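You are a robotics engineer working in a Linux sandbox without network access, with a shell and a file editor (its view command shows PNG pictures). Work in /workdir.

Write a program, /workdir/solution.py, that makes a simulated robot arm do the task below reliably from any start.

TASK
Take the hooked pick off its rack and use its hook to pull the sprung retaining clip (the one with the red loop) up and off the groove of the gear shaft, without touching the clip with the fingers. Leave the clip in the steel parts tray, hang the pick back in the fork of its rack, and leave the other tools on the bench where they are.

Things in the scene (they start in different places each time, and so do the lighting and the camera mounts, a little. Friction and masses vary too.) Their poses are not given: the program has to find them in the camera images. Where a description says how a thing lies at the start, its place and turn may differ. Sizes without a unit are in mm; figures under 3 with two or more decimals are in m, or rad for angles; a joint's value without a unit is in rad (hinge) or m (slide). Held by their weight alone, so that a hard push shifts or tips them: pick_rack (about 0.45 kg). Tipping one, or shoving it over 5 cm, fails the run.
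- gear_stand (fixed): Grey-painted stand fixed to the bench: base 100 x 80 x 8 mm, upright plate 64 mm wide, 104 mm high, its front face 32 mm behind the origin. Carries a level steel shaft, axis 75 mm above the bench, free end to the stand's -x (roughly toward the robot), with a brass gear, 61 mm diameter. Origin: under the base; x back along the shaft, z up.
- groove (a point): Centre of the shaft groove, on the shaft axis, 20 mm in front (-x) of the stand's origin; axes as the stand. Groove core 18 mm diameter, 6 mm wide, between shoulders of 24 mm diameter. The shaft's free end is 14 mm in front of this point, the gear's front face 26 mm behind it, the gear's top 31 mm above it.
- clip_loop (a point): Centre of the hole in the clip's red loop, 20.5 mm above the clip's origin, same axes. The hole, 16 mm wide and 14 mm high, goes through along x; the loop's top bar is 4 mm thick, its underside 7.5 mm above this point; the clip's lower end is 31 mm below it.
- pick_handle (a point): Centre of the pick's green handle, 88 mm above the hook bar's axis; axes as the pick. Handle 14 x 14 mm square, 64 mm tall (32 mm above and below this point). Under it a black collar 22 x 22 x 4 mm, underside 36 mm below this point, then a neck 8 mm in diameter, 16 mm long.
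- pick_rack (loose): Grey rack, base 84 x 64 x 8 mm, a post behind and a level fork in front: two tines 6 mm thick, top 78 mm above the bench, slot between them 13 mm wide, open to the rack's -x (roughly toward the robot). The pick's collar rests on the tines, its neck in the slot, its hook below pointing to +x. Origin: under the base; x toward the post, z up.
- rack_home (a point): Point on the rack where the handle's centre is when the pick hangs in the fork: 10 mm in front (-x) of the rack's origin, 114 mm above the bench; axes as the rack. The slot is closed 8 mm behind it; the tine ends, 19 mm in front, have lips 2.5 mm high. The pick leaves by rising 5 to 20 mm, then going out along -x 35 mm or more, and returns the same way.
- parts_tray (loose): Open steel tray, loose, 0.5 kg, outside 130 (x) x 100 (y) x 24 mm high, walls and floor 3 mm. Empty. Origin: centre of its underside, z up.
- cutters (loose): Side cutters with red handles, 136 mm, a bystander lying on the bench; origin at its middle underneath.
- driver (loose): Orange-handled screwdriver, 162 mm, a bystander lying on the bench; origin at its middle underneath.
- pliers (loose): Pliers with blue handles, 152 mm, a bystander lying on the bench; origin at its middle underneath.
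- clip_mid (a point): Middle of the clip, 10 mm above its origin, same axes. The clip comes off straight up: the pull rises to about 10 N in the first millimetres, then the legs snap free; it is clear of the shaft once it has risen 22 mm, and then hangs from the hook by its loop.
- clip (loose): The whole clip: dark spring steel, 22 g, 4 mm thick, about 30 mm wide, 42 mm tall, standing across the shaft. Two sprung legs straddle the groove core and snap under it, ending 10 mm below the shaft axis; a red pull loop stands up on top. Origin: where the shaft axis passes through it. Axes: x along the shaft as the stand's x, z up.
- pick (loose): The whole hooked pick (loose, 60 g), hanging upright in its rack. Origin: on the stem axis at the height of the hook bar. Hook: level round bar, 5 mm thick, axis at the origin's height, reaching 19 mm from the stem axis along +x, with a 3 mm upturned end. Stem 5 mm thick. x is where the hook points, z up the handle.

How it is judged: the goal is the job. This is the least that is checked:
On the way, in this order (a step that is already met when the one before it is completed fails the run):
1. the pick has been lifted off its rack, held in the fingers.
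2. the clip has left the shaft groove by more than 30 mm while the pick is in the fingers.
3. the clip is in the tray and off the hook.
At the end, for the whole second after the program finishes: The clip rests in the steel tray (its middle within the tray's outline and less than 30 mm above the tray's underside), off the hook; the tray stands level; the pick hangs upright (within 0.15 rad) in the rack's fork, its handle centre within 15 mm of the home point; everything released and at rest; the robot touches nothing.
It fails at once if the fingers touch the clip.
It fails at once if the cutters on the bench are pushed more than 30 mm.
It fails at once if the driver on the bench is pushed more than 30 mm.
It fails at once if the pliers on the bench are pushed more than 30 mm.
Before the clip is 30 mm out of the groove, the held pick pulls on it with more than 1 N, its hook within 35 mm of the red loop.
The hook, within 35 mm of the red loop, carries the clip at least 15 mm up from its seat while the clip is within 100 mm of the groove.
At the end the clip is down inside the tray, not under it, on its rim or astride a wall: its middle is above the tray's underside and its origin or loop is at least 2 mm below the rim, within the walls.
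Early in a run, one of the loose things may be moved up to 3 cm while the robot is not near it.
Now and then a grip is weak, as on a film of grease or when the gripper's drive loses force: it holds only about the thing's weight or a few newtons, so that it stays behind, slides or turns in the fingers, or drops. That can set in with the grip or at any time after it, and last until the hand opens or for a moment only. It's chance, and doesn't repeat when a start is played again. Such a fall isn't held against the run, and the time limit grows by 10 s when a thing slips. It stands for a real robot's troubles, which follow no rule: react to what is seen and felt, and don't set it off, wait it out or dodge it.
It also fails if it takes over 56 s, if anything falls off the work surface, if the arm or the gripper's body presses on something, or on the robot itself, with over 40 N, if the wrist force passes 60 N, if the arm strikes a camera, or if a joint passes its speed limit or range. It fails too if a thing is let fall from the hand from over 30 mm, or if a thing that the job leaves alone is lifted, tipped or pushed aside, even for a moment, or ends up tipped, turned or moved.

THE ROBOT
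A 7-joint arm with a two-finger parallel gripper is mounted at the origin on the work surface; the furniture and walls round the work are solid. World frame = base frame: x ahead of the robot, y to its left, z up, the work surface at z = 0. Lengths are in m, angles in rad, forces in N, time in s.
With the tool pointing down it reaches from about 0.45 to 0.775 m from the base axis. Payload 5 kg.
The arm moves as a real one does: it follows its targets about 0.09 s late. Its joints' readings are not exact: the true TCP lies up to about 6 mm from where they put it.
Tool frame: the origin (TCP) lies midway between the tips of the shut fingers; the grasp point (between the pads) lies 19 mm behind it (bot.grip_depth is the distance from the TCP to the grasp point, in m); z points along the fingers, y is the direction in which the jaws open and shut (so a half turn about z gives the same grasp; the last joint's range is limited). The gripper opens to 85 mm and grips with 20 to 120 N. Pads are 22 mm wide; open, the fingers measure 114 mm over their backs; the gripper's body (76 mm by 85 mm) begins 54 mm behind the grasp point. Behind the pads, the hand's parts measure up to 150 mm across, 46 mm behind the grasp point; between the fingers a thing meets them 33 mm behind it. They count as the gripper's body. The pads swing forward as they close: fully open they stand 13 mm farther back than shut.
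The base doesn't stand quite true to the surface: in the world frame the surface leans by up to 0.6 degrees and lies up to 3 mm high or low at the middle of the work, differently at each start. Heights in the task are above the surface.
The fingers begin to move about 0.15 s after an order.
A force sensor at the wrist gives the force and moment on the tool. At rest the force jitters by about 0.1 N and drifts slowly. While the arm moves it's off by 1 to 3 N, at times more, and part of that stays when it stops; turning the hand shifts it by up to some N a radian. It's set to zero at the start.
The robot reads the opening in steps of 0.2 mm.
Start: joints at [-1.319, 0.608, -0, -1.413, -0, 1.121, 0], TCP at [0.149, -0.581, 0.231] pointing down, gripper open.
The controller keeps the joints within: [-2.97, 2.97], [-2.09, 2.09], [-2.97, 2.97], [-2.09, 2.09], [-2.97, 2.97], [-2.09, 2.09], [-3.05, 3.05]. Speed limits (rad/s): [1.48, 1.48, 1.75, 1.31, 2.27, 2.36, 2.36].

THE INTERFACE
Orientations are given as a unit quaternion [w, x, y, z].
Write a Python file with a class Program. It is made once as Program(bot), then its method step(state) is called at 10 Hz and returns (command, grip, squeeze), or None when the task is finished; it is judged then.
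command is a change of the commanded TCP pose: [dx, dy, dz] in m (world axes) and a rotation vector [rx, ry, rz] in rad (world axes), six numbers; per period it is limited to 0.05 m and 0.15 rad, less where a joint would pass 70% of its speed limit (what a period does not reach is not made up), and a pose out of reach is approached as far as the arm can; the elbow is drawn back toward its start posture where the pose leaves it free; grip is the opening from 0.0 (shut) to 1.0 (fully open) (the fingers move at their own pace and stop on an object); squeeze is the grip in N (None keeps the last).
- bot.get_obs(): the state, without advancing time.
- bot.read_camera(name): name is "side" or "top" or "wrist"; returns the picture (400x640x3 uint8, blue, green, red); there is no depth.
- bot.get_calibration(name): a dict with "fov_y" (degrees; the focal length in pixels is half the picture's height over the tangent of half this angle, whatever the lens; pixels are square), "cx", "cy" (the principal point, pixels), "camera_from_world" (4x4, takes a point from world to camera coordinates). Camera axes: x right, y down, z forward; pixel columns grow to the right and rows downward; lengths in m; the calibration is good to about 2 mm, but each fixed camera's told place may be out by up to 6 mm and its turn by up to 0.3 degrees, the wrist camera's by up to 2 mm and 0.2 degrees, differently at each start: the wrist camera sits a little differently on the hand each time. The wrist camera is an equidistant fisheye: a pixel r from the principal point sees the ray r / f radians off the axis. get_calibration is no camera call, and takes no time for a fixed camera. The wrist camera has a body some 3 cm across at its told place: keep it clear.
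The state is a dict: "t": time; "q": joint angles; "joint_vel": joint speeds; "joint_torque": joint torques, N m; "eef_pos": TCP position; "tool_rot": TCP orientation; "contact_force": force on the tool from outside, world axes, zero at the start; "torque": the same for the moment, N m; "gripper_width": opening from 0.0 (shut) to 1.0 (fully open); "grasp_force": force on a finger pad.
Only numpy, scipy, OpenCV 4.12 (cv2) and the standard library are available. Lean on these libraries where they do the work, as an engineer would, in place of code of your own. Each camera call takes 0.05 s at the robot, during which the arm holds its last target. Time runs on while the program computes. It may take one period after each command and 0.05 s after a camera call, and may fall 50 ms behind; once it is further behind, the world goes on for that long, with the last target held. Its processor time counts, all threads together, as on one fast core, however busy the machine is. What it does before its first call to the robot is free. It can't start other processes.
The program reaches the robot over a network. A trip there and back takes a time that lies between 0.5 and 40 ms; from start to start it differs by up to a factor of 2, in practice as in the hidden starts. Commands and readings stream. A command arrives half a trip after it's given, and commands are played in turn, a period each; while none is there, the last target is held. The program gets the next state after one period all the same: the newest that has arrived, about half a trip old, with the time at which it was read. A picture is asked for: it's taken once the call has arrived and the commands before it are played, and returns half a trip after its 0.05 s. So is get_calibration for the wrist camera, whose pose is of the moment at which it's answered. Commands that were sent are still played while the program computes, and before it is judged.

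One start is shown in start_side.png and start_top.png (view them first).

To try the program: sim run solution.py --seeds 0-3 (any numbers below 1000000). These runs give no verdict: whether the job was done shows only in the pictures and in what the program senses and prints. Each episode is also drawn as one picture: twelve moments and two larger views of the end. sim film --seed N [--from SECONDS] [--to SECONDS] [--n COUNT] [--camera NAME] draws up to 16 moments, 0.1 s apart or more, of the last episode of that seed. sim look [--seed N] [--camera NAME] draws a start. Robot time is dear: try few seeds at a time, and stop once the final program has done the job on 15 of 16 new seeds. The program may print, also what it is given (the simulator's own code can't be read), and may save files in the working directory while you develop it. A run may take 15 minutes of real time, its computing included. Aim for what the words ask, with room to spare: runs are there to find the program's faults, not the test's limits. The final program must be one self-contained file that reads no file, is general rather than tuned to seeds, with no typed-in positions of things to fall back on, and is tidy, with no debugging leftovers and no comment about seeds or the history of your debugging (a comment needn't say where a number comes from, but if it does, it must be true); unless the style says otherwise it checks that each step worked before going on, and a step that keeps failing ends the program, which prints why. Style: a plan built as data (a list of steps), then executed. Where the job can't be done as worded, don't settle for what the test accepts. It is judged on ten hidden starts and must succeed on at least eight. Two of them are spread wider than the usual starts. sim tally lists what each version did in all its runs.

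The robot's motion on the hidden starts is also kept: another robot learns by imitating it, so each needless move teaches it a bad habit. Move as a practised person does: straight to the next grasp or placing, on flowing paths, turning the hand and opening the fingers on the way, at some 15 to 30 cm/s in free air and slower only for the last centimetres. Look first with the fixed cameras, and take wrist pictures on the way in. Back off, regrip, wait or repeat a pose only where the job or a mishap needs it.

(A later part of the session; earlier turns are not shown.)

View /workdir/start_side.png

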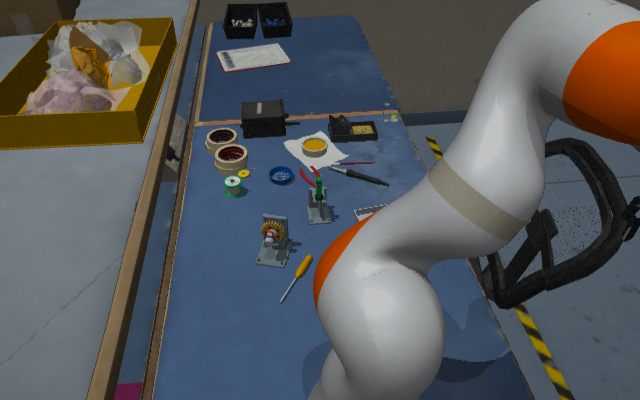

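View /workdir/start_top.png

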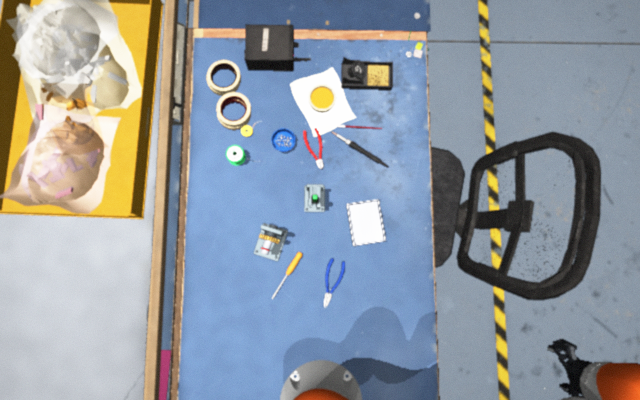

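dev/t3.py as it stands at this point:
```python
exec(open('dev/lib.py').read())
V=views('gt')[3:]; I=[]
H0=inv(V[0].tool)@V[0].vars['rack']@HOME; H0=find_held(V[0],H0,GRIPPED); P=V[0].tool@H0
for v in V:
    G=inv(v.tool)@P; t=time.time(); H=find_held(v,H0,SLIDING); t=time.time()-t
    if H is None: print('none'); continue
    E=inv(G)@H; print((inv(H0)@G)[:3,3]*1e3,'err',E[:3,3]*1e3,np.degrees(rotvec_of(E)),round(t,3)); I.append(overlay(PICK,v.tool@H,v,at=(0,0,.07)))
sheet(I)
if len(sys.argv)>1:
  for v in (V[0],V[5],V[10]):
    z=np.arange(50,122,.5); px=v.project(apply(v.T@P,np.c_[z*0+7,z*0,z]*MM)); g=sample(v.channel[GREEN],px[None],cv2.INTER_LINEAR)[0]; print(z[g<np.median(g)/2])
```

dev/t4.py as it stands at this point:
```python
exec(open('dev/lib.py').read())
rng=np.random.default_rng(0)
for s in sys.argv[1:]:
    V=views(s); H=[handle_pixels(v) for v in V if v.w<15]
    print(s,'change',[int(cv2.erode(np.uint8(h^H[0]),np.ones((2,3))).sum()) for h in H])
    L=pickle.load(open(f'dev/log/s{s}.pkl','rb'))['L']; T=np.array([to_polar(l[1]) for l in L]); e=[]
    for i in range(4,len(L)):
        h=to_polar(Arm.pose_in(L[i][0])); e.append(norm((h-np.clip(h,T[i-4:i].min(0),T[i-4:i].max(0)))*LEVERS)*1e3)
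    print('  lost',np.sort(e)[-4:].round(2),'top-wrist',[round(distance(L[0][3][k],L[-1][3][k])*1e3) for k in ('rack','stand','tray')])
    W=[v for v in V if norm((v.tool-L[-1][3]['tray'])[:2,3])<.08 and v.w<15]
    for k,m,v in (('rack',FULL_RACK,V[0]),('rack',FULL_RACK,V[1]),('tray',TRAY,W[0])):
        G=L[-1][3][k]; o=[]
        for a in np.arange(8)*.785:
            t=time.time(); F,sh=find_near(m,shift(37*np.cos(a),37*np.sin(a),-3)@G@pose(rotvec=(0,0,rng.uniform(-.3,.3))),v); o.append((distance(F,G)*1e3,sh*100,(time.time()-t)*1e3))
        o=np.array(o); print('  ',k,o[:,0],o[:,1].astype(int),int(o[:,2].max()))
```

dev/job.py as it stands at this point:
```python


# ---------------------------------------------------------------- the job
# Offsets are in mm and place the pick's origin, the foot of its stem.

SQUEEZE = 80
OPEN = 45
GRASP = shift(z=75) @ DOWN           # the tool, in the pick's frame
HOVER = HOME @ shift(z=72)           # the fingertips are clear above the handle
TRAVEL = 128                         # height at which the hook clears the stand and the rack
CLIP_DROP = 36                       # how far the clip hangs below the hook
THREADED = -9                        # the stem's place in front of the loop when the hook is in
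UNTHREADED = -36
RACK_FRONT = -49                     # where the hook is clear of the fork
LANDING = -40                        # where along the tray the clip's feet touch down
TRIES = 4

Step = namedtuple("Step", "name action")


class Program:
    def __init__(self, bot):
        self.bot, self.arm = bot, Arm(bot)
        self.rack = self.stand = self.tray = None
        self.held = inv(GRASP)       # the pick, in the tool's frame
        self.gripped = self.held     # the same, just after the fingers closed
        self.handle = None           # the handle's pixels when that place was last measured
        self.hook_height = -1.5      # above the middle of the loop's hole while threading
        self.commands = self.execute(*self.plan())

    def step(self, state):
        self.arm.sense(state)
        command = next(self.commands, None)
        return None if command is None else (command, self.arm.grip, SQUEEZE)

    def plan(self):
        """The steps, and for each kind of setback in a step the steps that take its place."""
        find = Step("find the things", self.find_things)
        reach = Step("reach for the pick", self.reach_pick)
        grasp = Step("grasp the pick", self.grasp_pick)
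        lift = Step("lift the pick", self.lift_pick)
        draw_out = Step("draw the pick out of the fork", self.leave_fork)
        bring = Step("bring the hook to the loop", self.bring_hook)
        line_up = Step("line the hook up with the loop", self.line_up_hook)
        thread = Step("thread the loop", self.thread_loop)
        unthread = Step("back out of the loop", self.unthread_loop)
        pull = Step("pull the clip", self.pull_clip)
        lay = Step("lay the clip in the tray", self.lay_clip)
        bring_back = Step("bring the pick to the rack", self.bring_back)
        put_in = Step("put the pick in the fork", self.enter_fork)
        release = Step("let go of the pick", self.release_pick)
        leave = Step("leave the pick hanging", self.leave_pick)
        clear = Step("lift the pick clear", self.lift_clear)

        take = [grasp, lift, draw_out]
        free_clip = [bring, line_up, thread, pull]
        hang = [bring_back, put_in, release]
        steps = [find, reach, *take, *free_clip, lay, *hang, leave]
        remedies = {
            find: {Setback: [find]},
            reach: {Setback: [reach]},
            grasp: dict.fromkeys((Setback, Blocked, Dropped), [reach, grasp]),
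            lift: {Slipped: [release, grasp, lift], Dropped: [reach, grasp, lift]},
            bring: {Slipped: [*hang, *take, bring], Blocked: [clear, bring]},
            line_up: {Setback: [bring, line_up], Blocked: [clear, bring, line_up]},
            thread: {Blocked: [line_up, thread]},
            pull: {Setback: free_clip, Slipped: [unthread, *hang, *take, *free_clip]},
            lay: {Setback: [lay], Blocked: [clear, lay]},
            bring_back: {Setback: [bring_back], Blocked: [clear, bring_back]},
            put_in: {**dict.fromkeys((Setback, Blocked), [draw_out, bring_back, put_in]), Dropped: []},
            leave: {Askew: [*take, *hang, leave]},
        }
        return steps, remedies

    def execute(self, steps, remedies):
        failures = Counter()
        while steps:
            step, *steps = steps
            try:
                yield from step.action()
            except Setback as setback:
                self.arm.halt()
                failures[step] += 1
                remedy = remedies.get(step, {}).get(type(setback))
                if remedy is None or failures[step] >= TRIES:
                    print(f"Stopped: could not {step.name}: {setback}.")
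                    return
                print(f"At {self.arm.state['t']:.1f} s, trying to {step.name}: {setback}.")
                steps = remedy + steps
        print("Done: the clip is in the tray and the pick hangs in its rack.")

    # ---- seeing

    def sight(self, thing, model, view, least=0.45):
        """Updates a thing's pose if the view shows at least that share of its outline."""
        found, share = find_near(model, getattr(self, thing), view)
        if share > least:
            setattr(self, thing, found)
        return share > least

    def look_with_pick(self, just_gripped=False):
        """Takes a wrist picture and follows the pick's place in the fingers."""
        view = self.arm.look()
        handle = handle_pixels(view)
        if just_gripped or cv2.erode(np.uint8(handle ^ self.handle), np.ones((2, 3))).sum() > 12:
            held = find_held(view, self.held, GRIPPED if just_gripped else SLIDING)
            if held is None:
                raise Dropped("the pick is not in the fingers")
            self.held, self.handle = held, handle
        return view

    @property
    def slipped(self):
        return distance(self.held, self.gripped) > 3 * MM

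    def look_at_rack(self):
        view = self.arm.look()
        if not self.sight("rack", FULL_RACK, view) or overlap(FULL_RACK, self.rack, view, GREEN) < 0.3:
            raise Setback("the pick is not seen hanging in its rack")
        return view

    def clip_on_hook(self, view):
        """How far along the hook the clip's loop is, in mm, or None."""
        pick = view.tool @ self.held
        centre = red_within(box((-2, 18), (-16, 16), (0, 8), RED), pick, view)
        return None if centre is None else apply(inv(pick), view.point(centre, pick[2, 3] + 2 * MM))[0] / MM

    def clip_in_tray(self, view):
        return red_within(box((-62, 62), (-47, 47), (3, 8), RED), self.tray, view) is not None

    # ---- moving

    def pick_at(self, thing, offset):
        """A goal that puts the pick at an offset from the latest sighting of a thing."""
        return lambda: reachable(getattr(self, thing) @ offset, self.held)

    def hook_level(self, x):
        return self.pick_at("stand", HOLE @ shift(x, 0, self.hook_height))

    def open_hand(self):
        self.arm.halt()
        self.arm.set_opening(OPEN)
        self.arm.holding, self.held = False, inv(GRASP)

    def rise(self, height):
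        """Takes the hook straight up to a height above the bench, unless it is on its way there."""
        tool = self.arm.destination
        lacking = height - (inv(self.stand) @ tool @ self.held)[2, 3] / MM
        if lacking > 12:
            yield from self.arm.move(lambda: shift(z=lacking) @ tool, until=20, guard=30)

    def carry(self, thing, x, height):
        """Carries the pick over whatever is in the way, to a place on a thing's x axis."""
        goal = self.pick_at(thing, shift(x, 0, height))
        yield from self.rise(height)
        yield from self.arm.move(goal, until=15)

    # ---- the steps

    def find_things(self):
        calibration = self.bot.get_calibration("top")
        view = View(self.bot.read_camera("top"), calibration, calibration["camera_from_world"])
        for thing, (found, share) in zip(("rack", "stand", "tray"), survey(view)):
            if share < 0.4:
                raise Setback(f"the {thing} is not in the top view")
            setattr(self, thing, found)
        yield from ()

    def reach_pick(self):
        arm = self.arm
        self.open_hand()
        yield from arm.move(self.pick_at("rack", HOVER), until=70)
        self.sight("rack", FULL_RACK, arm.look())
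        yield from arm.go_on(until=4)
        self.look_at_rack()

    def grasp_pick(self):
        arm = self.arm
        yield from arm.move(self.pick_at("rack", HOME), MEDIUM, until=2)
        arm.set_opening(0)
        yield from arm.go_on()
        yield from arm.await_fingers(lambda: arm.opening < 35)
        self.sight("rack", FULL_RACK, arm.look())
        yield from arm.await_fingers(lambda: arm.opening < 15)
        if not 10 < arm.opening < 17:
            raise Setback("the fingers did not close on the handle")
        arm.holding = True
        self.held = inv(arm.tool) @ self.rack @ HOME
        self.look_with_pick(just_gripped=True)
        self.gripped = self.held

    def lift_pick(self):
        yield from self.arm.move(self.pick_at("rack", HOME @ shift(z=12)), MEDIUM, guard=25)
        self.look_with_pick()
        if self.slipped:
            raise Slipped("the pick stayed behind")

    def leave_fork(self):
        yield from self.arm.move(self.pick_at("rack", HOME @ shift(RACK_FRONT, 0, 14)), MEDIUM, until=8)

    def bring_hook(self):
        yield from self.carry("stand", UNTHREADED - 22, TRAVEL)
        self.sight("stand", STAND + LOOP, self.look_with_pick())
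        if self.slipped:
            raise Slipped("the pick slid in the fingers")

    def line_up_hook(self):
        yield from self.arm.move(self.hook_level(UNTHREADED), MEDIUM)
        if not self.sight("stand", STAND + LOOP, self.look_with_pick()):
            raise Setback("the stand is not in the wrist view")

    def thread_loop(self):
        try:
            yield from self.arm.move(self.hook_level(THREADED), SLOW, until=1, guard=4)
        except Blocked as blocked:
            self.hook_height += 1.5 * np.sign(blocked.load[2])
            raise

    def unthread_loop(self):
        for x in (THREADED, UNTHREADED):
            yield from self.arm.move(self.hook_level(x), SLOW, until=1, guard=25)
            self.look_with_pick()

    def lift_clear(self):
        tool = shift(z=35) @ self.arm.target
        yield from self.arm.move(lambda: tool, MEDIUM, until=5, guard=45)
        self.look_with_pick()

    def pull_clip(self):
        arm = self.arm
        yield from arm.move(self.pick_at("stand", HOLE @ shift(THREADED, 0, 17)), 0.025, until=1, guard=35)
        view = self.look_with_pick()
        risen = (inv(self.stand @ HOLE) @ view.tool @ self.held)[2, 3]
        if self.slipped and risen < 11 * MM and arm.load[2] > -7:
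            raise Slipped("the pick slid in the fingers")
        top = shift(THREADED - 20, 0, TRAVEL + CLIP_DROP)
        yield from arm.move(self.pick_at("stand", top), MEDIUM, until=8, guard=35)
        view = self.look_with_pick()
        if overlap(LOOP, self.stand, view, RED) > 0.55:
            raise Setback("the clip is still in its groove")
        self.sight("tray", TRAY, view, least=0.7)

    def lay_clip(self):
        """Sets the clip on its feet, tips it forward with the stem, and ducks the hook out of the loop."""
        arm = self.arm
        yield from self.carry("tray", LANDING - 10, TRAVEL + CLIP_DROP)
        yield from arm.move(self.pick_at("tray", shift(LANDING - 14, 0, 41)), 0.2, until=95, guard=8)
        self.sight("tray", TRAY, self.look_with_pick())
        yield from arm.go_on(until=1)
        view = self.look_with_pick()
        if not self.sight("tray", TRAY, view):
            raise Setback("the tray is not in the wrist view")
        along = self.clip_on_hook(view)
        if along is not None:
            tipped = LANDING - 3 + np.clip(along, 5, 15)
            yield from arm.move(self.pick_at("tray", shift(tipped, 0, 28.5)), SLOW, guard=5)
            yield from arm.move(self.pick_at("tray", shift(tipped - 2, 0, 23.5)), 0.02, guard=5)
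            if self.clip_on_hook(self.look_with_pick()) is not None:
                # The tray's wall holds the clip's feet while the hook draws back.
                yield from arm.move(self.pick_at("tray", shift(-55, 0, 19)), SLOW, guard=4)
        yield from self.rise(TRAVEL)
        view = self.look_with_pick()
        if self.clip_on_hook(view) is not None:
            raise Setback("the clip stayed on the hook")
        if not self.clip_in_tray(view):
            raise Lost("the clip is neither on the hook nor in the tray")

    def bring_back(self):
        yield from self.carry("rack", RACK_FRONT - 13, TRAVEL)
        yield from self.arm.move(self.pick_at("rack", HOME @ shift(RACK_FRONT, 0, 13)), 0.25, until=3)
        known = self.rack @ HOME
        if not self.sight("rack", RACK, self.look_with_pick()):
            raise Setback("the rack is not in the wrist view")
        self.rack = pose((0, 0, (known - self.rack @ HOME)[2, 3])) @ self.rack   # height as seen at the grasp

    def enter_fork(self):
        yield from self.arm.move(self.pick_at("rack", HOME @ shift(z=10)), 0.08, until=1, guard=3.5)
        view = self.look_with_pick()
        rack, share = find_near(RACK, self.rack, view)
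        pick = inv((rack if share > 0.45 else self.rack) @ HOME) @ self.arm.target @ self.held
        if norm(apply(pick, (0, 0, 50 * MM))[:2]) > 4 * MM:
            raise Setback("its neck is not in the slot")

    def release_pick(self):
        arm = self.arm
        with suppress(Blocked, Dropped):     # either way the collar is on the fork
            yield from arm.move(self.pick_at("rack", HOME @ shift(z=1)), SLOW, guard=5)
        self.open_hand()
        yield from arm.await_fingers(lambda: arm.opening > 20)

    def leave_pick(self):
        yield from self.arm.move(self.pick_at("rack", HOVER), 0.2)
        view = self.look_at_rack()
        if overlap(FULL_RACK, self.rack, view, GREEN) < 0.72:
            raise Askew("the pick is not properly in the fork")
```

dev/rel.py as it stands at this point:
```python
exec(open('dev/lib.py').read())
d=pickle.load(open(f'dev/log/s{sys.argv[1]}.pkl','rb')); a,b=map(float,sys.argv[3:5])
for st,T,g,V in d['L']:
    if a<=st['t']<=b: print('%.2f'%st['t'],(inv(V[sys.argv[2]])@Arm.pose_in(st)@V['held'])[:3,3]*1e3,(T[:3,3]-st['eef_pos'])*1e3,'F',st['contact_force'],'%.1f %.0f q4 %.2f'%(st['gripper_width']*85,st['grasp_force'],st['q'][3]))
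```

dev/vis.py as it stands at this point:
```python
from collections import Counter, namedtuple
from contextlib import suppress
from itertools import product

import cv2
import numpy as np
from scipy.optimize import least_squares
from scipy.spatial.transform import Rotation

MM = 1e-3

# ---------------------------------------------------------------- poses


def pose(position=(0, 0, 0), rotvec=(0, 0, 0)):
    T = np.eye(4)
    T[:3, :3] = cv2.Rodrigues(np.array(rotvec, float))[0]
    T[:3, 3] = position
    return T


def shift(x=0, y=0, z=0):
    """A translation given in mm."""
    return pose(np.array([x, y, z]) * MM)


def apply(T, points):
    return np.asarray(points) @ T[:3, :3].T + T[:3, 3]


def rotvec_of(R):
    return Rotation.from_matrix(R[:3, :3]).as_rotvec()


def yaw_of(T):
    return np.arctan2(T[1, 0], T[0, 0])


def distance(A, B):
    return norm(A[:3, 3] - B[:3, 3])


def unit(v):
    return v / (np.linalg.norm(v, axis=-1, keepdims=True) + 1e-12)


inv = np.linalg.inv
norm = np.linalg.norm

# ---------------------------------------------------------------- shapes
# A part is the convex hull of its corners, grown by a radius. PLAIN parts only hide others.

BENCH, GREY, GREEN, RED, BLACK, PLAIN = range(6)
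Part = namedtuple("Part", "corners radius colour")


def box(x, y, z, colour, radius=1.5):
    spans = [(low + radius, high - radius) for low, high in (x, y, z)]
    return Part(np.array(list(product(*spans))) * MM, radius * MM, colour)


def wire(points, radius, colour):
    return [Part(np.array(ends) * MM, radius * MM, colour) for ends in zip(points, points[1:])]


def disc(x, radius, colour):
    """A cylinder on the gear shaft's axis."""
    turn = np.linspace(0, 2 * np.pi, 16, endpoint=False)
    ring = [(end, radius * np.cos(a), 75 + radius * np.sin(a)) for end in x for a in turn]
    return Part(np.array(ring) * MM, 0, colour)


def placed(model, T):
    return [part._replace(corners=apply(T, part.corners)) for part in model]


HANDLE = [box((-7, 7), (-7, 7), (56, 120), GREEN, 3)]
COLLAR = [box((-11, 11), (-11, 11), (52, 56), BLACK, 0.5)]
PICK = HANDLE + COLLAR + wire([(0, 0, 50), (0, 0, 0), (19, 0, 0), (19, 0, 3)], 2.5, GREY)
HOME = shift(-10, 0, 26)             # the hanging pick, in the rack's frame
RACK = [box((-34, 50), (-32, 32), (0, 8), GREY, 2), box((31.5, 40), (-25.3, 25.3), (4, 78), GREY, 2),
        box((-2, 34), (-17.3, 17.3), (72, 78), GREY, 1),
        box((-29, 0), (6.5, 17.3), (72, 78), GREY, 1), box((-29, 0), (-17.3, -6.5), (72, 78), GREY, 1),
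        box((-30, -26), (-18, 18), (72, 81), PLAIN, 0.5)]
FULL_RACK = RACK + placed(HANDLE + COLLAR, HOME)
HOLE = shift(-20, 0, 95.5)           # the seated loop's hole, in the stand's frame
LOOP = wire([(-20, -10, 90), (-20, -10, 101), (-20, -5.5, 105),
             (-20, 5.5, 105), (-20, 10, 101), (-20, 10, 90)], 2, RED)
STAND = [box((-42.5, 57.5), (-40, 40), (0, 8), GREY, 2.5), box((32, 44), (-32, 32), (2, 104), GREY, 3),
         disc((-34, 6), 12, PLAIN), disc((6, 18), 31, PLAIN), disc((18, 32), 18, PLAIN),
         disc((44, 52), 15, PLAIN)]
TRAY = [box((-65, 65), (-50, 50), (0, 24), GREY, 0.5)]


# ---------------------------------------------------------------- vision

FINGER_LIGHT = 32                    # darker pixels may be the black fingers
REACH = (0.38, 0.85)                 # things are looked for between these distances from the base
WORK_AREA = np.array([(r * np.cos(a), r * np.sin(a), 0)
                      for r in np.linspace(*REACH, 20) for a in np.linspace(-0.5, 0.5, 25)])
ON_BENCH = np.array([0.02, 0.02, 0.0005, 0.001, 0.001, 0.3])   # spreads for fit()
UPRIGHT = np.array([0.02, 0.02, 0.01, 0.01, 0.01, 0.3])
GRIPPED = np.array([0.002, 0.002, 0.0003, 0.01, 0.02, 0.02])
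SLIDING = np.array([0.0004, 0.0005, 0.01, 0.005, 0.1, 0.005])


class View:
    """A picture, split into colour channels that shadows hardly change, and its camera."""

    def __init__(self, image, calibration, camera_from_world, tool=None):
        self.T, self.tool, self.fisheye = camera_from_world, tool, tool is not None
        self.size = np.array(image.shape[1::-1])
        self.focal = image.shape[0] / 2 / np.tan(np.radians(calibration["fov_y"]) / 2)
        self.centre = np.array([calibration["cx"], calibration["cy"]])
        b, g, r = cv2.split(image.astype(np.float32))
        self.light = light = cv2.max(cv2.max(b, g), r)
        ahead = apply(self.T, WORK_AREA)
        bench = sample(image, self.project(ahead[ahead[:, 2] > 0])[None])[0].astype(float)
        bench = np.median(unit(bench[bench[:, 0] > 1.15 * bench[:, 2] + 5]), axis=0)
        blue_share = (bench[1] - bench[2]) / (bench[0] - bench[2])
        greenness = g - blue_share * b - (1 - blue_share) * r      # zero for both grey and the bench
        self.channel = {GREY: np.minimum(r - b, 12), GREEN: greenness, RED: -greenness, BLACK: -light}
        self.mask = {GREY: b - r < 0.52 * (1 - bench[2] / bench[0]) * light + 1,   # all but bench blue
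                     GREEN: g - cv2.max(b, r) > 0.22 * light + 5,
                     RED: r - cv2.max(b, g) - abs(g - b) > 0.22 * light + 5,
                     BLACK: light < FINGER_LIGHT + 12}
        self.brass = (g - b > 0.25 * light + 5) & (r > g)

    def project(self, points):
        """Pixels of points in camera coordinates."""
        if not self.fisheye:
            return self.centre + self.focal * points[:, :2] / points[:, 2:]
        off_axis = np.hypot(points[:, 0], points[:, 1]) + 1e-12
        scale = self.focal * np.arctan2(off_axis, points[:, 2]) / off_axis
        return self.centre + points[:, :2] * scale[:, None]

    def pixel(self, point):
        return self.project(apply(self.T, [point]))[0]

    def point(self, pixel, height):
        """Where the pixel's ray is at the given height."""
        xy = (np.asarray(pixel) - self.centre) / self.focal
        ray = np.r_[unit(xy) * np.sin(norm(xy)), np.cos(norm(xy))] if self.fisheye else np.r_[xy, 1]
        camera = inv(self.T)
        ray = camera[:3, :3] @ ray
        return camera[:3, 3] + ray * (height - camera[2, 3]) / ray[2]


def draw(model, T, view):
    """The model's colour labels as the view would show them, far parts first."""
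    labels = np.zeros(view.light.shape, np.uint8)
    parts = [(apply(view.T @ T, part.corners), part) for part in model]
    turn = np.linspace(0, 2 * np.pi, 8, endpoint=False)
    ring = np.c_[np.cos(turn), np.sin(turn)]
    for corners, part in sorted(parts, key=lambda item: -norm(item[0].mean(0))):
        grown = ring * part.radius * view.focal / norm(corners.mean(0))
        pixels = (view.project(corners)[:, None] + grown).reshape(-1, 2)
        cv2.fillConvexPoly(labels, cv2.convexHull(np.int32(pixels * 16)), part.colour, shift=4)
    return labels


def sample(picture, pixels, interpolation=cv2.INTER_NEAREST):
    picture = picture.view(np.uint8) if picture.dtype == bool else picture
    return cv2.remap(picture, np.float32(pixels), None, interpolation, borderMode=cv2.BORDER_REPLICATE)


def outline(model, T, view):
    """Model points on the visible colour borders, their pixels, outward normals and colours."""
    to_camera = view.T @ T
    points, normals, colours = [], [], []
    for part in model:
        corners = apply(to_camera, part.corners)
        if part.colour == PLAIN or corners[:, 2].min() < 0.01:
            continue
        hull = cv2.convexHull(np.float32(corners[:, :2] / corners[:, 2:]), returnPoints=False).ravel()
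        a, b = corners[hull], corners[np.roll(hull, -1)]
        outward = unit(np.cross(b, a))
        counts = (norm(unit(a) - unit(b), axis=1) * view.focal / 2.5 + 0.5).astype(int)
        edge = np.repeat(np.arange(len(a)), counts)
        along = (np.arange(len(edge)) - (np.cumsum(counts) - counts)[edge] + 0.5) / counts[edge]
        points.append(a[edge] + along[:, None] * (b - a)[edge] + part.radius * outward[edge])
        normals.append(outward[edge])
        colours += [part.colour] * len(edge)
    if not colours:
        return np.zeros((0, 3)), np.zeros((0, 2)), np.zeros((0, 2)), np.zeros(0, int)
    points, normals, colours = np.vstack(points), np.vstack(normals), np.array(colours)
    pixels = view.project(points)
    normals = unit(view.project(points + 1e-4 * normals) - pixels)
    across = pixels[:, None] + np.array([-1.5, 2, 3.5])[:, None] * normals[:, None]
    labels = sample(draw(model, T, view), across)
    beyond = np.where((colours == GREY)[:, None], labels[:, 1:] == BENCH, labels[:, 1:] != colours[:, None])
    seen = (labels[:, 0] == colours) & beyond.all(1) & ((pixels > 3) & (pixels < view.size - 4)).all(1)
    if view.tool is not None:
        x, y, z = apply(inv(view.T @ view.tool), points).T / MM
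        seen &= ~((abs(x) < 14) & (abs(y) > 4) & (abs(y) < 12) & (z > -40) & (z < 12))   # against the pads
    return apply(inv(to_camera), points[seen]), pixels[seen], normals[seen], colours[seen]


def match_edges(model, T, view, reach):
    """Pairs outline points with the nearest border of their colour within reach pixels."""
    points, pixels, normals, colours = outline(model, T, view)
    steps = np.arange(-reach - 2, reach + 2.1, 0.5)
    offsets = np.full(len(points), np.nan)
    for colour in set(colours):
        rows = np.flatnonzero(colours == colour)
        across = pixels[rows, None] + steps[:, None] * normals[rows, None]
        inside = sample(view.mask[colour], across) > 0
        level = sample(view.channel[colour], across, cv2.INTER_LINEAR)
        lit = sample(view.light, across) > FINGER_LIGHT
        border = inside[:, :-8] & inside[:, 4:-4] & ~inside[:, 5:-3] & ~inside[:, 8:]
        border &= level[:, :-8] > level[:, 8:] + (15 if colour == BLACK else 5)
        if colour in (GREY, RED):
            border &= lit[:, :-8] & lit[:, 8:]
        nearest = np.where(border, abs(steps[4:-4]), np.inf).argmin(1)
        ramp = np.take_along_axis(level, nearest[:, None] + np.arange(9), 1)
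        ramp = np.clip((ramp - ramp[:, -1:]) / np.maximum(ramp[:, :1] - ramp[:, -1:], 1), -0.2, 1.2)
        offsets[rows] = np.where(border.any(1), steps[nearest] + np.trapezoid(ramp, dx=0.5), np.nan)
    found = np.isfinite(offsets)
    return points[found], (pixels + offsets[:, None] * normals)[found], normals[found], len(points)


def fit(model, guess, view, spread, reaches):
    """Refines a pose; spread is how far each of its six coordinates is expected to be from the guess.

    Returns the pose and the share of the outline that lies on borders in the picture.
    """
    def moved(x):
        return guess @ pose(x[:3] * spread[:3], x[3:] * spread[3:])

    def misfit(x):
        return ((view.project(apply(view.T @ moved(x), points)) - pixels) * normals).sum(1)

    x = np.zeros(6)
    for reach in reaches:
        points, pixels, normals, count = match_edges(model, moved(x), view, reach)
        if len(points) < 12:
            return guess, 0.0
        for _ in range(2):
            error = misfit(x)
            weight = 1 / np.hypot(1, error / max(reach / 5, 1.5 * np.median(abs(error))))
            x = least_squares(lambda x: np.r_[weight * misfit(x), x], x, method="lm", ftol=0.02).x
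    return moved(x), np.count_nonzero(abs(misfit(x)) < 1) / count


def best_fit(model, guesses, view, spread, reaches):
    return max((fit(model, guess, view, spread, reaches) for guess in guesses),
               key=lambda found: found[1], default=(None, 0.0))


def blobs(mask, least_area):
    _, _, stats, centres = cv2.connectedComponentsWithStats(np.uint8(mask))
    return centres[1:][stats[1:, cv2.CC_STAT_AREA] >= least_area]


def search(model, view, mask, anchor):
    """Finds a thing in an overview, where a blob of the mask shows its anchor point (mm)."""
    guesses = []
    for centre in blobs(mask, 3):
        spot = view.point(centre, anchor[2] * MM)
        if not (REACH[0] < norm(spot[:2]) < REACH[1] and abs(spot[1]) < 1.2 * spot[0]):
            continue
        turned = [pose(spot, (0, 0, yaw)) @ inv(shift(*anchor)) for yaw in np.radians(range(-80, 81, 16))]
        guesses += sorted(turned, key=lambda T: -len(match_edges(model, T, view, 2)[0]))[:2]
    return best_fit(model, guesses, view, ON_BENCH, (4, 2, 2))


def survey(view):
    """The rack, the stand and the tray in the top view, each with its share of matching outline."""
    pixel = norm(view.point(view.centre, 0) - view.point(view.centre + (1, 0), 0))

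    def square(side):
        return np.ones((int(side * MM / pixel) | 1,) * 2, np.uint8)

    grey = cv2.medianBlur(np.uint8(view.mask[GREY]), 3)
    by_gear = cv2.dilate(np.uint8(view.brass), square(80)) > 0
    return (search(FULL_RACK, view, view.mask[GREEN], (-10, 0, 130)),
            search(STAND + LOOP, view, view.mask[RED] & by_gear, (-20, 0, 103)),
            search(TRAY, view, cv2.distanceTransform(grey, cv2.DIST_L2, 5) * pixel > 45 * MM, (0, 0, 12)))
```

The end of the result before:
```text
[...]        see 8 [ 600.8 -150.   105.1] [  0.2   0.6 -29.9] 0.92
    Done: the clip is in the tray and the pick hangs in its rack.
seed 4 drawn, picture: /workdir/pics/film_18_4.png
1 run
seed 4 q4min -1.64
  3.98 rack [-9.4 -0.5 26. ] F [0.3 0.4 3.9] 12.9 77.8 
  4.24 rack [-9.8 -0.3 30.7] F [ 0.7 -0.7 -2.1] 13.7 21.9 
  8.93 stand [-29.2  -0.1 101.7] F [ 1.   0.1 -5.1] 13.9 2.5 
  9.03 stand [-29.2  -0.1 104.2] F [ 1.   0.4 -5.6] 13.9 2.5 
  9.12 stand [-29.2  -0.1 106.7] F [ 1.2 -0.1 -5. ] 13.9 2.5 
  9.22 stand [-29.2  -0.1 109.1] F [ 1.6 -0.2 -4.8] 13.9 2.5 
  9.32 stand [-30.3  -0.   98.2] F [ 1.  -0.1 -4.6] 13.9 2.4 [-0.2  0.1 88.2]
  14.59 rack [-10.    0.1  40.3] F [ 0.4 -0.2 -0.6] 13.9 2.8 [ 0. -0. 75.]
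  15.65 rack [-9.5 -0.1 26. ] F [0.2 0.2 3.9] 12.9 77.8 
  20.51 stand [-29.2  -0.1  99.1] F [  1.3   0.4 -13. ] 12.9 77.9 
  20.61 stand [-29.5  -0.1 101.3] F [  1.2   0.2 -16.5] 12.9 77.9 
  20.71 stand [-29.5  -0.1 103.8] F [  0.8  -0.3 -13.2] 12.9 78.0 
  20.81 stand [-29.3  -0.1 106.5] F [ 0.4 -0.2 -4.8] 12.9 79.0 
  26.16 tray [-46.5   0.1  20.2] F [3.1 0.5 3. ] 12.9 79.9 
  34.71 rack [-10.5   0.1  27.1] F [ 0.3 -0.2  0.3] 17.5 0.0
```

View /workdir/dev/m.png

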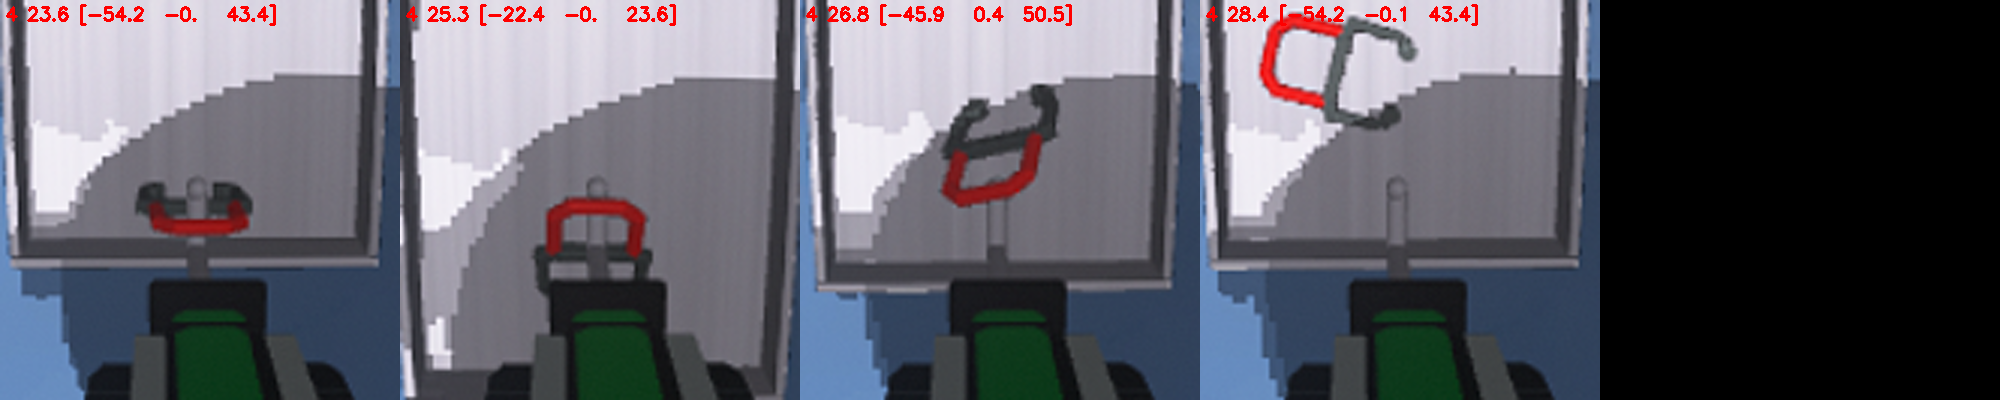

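```bash
cd /workdir; python3 - <<'E'
exec(open('dev/sub.py').read())
j=open('dev/job.py').read()
a=j.index('    def lay_clip'); b=j.index('    def bring_back')
j=j[:a]+'''    def bring_clip(self):
        yield from self.carry("tray", LANDING - 10, TRAVEL + CLIP_DROP)
        yield from self.arm.move(self.pick_at("tray", ABOVE_FLOOR), 0.2, until=95, guard=8)
        self.sight("tray", TRAY, self.look_with_pick())
        yield from self.arm.go_on(until=1)

    def lay_clip(self):
        """Sets the clip on its feet, tips it forward with the stem, and ducks the hook out of the loop."""
        view = self.look_with_pick()
        if not self.sight("tray", TRAY, view):
            raise Lost("the tray is not under the hook")
        along = self.clip_on_hook(view)
        if along is None:
            return
        tipped = LANDING + np.clip(along, 5, 15) + self.tipping
        try:
            yield from self.arm.move(self.pick_at("tray", shift(tipped, 0, 28.5)), SLOW, guard=5)
            yield from self.arm.move(self.pick_at("tray", shift(tipped - 2, 0, 23.5)), 0.02, guard=5)
        except Blocked:              # the clip stayed upright under the hook
            self.tipping += 2
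            raise
        if self.clip_on_hook(self.look_with_pick()) is not None:
            self.tipping -= 3
            raise Setback("the clip stayed on the hook")

    def raise_clip(self):
        yield from self.arm.move(self.pick_at("tray", ABOVE_FLOOR), SLOW, guard=45)

    def leave_tray(self):
        yield from self.rise(TRAVEL)
        view = self.look_with_pick()
        if self.clip_on_hook(view) is not None:
            raise Setback("the clip came up with the hook")
        if not self.clip_in_tray(view):
            raise Lost("the clip is neither on the hook nor in the tray")

'''+j[b:]
open('dev/job.py','w').write(j)
sub('dev/job.py',
('''        lay = Step("lay the clip in the tray", self.lay_clip)
''','''        lower = Step("bring the clip to the tray", self.bring_clip)
        lay = Step("lay the clip down", self.lay_clip)
        take_up = Step("take the clip up again", self.raise_clip)
        withdraw = Step("take the hook out of the tray", self.leave_tray)
'''),
("*free_clip, lay, *hang","*free_clip, *put_down, *hang"),
("        hang = [","        put_down = [lower, lay, withdraw]\n        hang = ["),
("            lay: {Setback: [lay], Blocked: [clear, lay]},\n","""            lower: {Blocked: [clear, lower]},
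            lay: dict.fromkeys((Setback, Blocked), [take_up, lay]),
            withdraw: {Setback: put_down},
"""),
("TRIES = 4","ABOVE_FLOOR = shift(LANDING - 14, 0, 41)     # the clip's feet are just clear of the tray's floor\nTRIES = 4"),
("        self.commands =","        self.tipping = -3.0          # adjusts how far the stem goes to tip the clip over\n        self.commands ="))
exec(open('dev/lib.py').read())
I=[]
for s in (16,20,14):
  for i in (1,5,-1):
    v=views(s)[i]; m=np.zeros_like(v.im); m[v.mask[GREY]]=128; m[v.mask[BLACK]]=(90,0,0); m[v.mask[GREEN]]=(0,255,0); m[v.mask[RED]]=(0,0,255)
    I.append(cv2.resize(np.hstack([v.im[80:320,260:420],m[80:320,260:420]]),None,fx=2,fy=2))
cv2.imwrite('dev/m.png',np.vstack([np.hstack(I[i:i+3]) for i in (0,3,6)]))
E
```

View /workdir/dev/m.png

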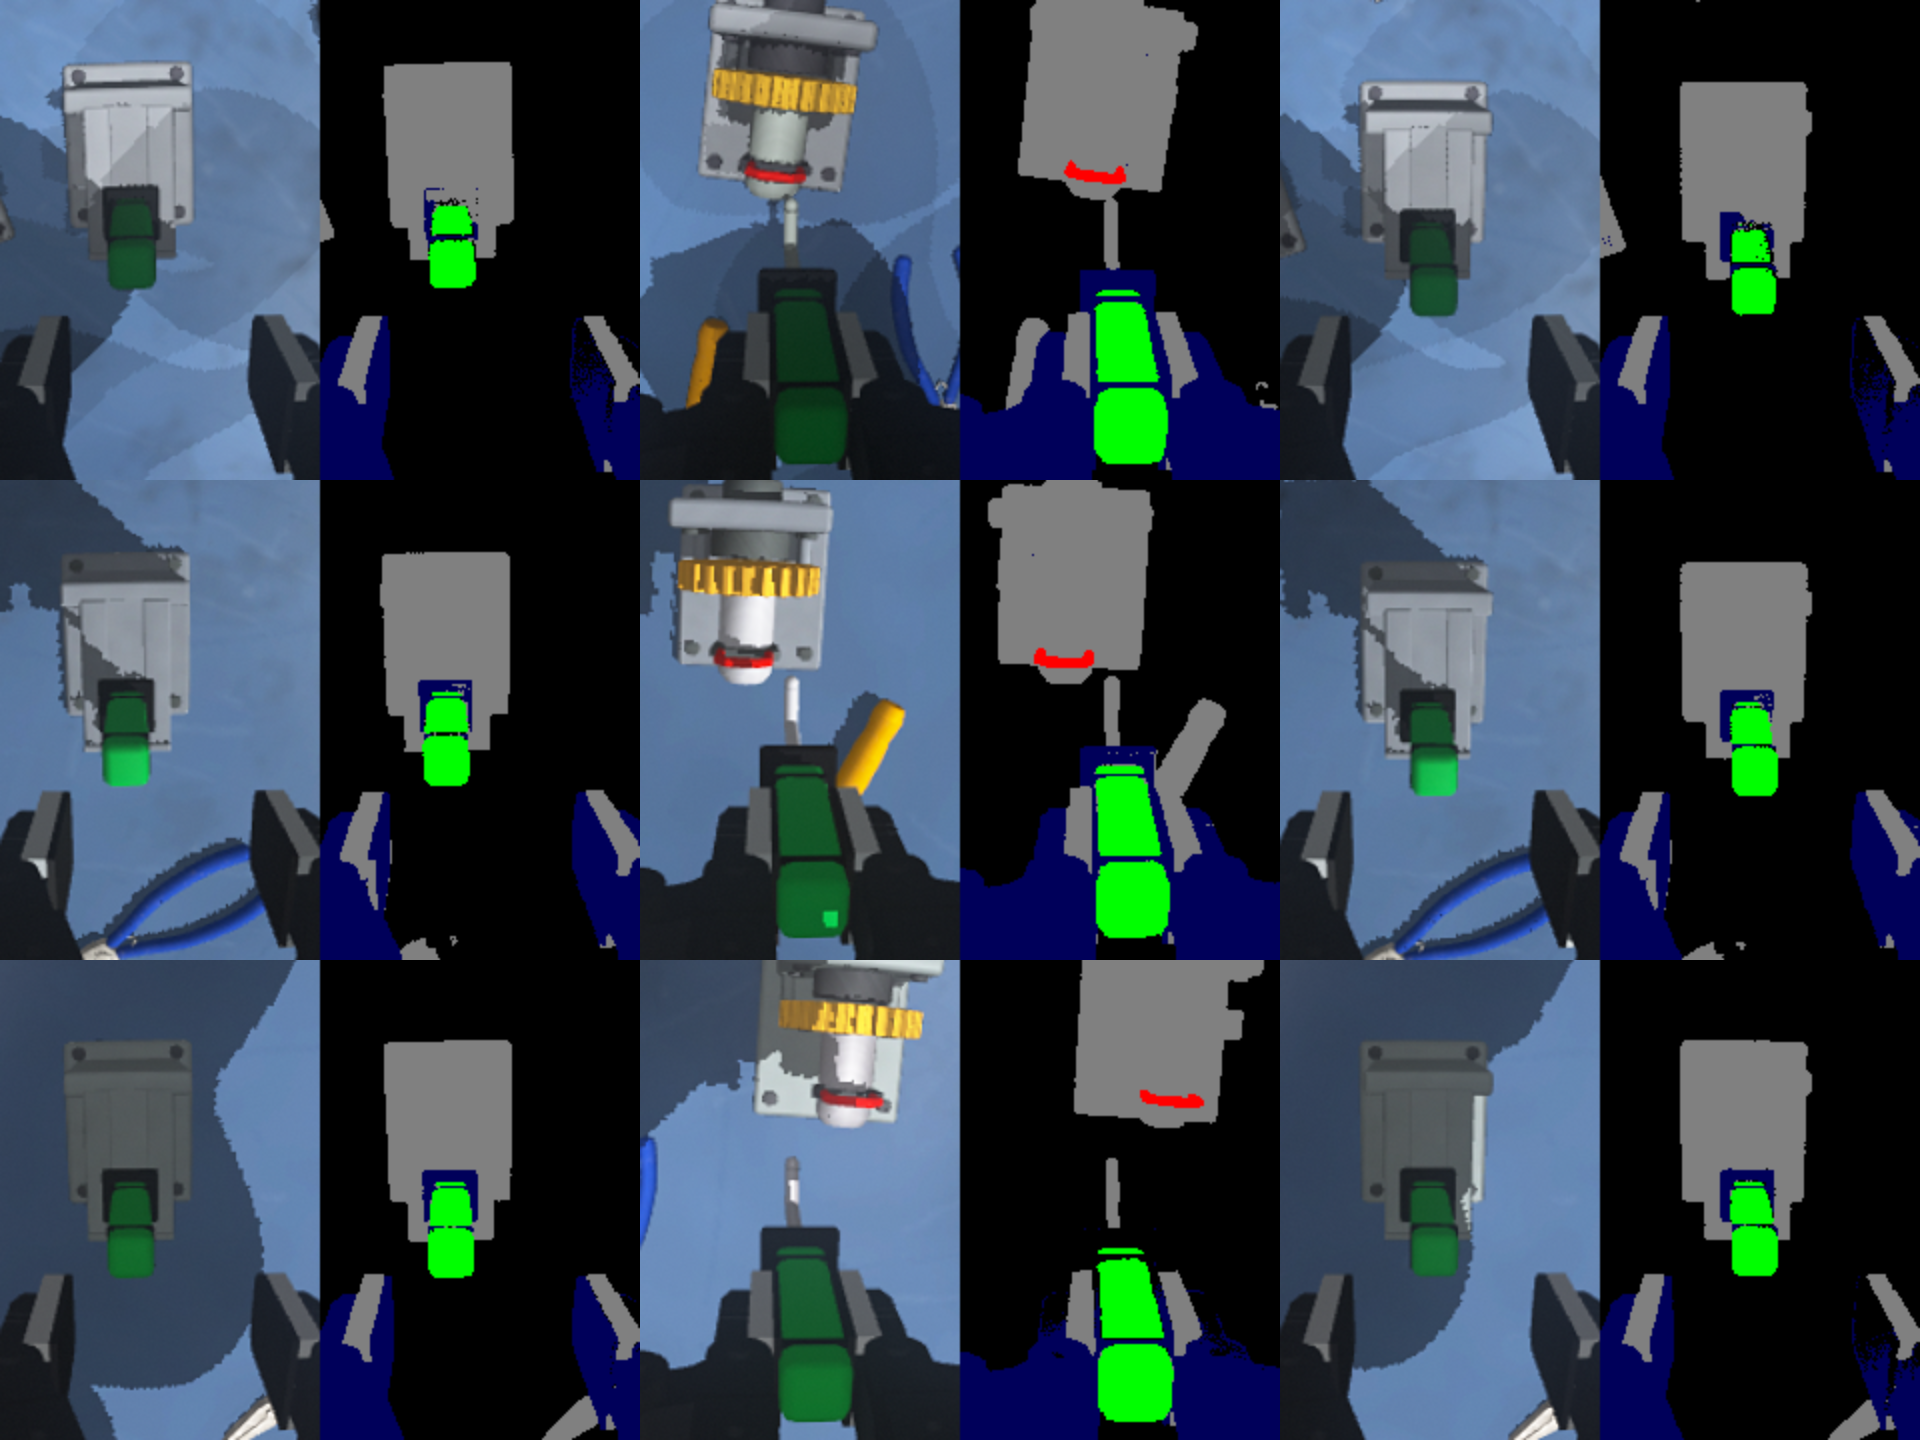

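```bash
cd /workdir; python3 - <<'E'
exec(open('dev/sub.py').read())
sub('dev/vis.py',
("        b, g, r = cv2.split(image.astype(np.float32))\n","""        image = np.float32(image)
        if self.fisheye:             # the black hand shows how much glare veils the picture
            image = np.maximum(image - np.float32(np.percentile(image[::8, ::8], 6, axis=(0, 1)) - 8), 0)
        b, g, r = cv2.split(image)
"""),("FINGER_LIGHT = 32 ","FINGER_LIGHT = 26 "),("FINGER_LIGHT + 12","FINGER_LIGHT + 14"))
exec(open('dev/lib.py').read())
for s in (0,1,2,3,4,5,14,16,20,29):
    V=views(s); c=[];b=[];g=[]
    for v in V:
        if v.w<15:
            L=draw(PICK,v.tool@v.vars['held'],v); c.append(np.percentile(v.light[L==BLACK],40)); g.append(overlap(PICK,v.tool@v.vars['held'],v,GREEN))
        b.append(np.percentile(v.light[60:190,250:400],3))
    v=V[-1]; T,sh=find_near(FULL_RACK,v.vars['rack'],v)
    print(s,'raw black',np.percentile(V[3].im,6,axis=(0,1)),'collar',round(min(c)),round(max(c)),'darkest bg',round(np.median(b)),round(min(b)),'green',round(min(g),2),'end',round(sh,2),round(overlap(FULL_RACK,T,v,GREEN),2))
E
python3 dev/t3.py; python3 dev/t4.py 2 5 14 16 20 29 | grep -v 'tray\|lost'
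```

```text
0 raw black [24. 22. 20.] collar 3 4 darkest bg 63 58 green 0.88 end 0.66 0.0
1 raw black [23. 22. 21.] collar 17 29 darkest bg 80 73 green 0.88 end 0.91 0.9
2 raw black [19. 17. 16.] collar 8 21 darkest bg 65 51 green 0.9 end 0.96 0.95
3 raw black [28. 26. 25.] collar 4 6 darkest bg 61 29 green 0.72 end 0.95 0.97
4 raw black [18. 17. 15.] collar 16 20 darkest bg 66 47 green 0.71 end 0.93 0.89
5 raw black [19. 18. 17.] collar 15 17 darkest bg 49 43 green 0.86 end 0.96 0.94
14 raw black [27. 25. 22.] collar 13 32 darkest bg 60 43 green 0.88 end 0.92 0.9
16 raw black [24. 21. 18.] collar 19 25 darkest bg 64 46 green 0.85 end 0.94 0.84
20 raw black [25. 23. 21.] collar 15 26 darkest bg 61 56 green 0.88 end 0.94 0.91
29 raw black [24. 23. 21.] collar 4 6 darkest bg 54 40 green 0.9 end 0.96 0.95
[ 0.  0. -0.] err [ 0.1 -0.  -0.1] [ 0.  -0.1  0. ] 0.049
[-0.2 -0.  -3. ] err [0.2 0.1 0. ] [ 0.  -0.1 -0. ] 0.049
[-8.6  0.   0.2] err [ 0.4  0.  -1.5] [ 0.1 -0.6 -0. ] 0.05
[-10.2   0.   -5.4] err [0.2 0.2 0.7] [ 0.   0.2 -0. ] 0.048
[-1.3 -0.  -8. ] err [0.2 0.1 0.9] [0.  0.2 0. ] 0.048
[14.1 -0.1 -7.1] err [0.2 0.1 0.9] [0.  0.1 0. ] 0.049
[-30.2  -0.3 -10.2] err [-0.2  0.1 21.6] [ 1.4  5.1 -0. ] 0.049
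[ -1.3  -0.2 -16.1] err [-0.2  0.3  0.6] [0.1 0.4 0. ] 0.049
[-16.7  -0.  -20.7] err [ 0.3  0.5 -1.2] [ 0.1 -0.2 -0. ] 0.049
[ -1.6  -0.1 -29.8] err [0.1 0.4 0.8] [0.1 0.2 0. ] 0.049
[ 12.5  -0.1 -37.4] err [0.  0.4 0.7] [0.1 0.2 0. ] 0.044
2 change [0, 0, 0, 0, 0, 0, 0, 0, 0, 0, 0, 0]
   rack [3.5 3.6 3.6 3.6 3.6 3.6 3.5 3.6] [84 84 84 84 84 84 84 85] 50
   rack [0.6 0.6 0.6 0.6 0.6 0.6 0.6 0.6] [90 90 90 90 90 90 90 90] 51
5 change [0, 0, 0, 0, 188, 187, 177, 167, 177, 175, 186]
   rack [1.  2.  2.4 4.3 1.  1.1 0.9 1.7] [59 57 54 52 59 59 59 57] 50
   rack [0.2 0.2 0.2 0.2 0.2 0.2 0.2 0.2] [90 91 91 91 92 91 90 90] 52
14 change [0, 0, 0, 0, 0, 0, 0, 0, 0, 0, 0]
   rack [0.1 0.1 0.1 0.1 0.1 0.1 0.1 0.1] [95 95 95 95 95 95 95 95] 50
   rack [0.9 0.9 0.9 0.9 0.9 0.9 0.9 0.9] [94 94 94 94 94 94 94 94] 51
16 change [0, 0, 0, 0, 0, 0, 0, 0, 0, 0, 0]
   rack [0.8 0.9 0.9 0.9 1.1 1.1 0.9 0.9] [82 80 81 82 83 83 82 82] 50
   rack [0.4 0.4 0.4 0.4 0.5 0.4 0.4 0.4] [92 92 93 92 92 92 92 92] 49
20 change [0, 0, 0, 0, 0, 0, 0, 0, 0, 0, 0]
   rack [0.9 0.8 0.7 0.6 0.8 0.7 0.8 0.6] [84 84 83 84 85 85 84 83] 50
   rack [0.8 0.7 0.8 0.8 0.8 0.8 0.9 0.8] [89 89 89 89 89 89 89 89] 49
29 change [0, 0, 0, 0, 0, 0, 0, 0, 0, 0, 0]
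   rack [3.9 4.2 4.  4.1 4.2 4.2 4.1 4.1] [73 73 72 73 73 72 73 72] 54
   rack [0.8 0.8 0.9 0.8 0.8 0.8 0.8 0.8] [87 88 88 88 88 88 88 90] 49
```

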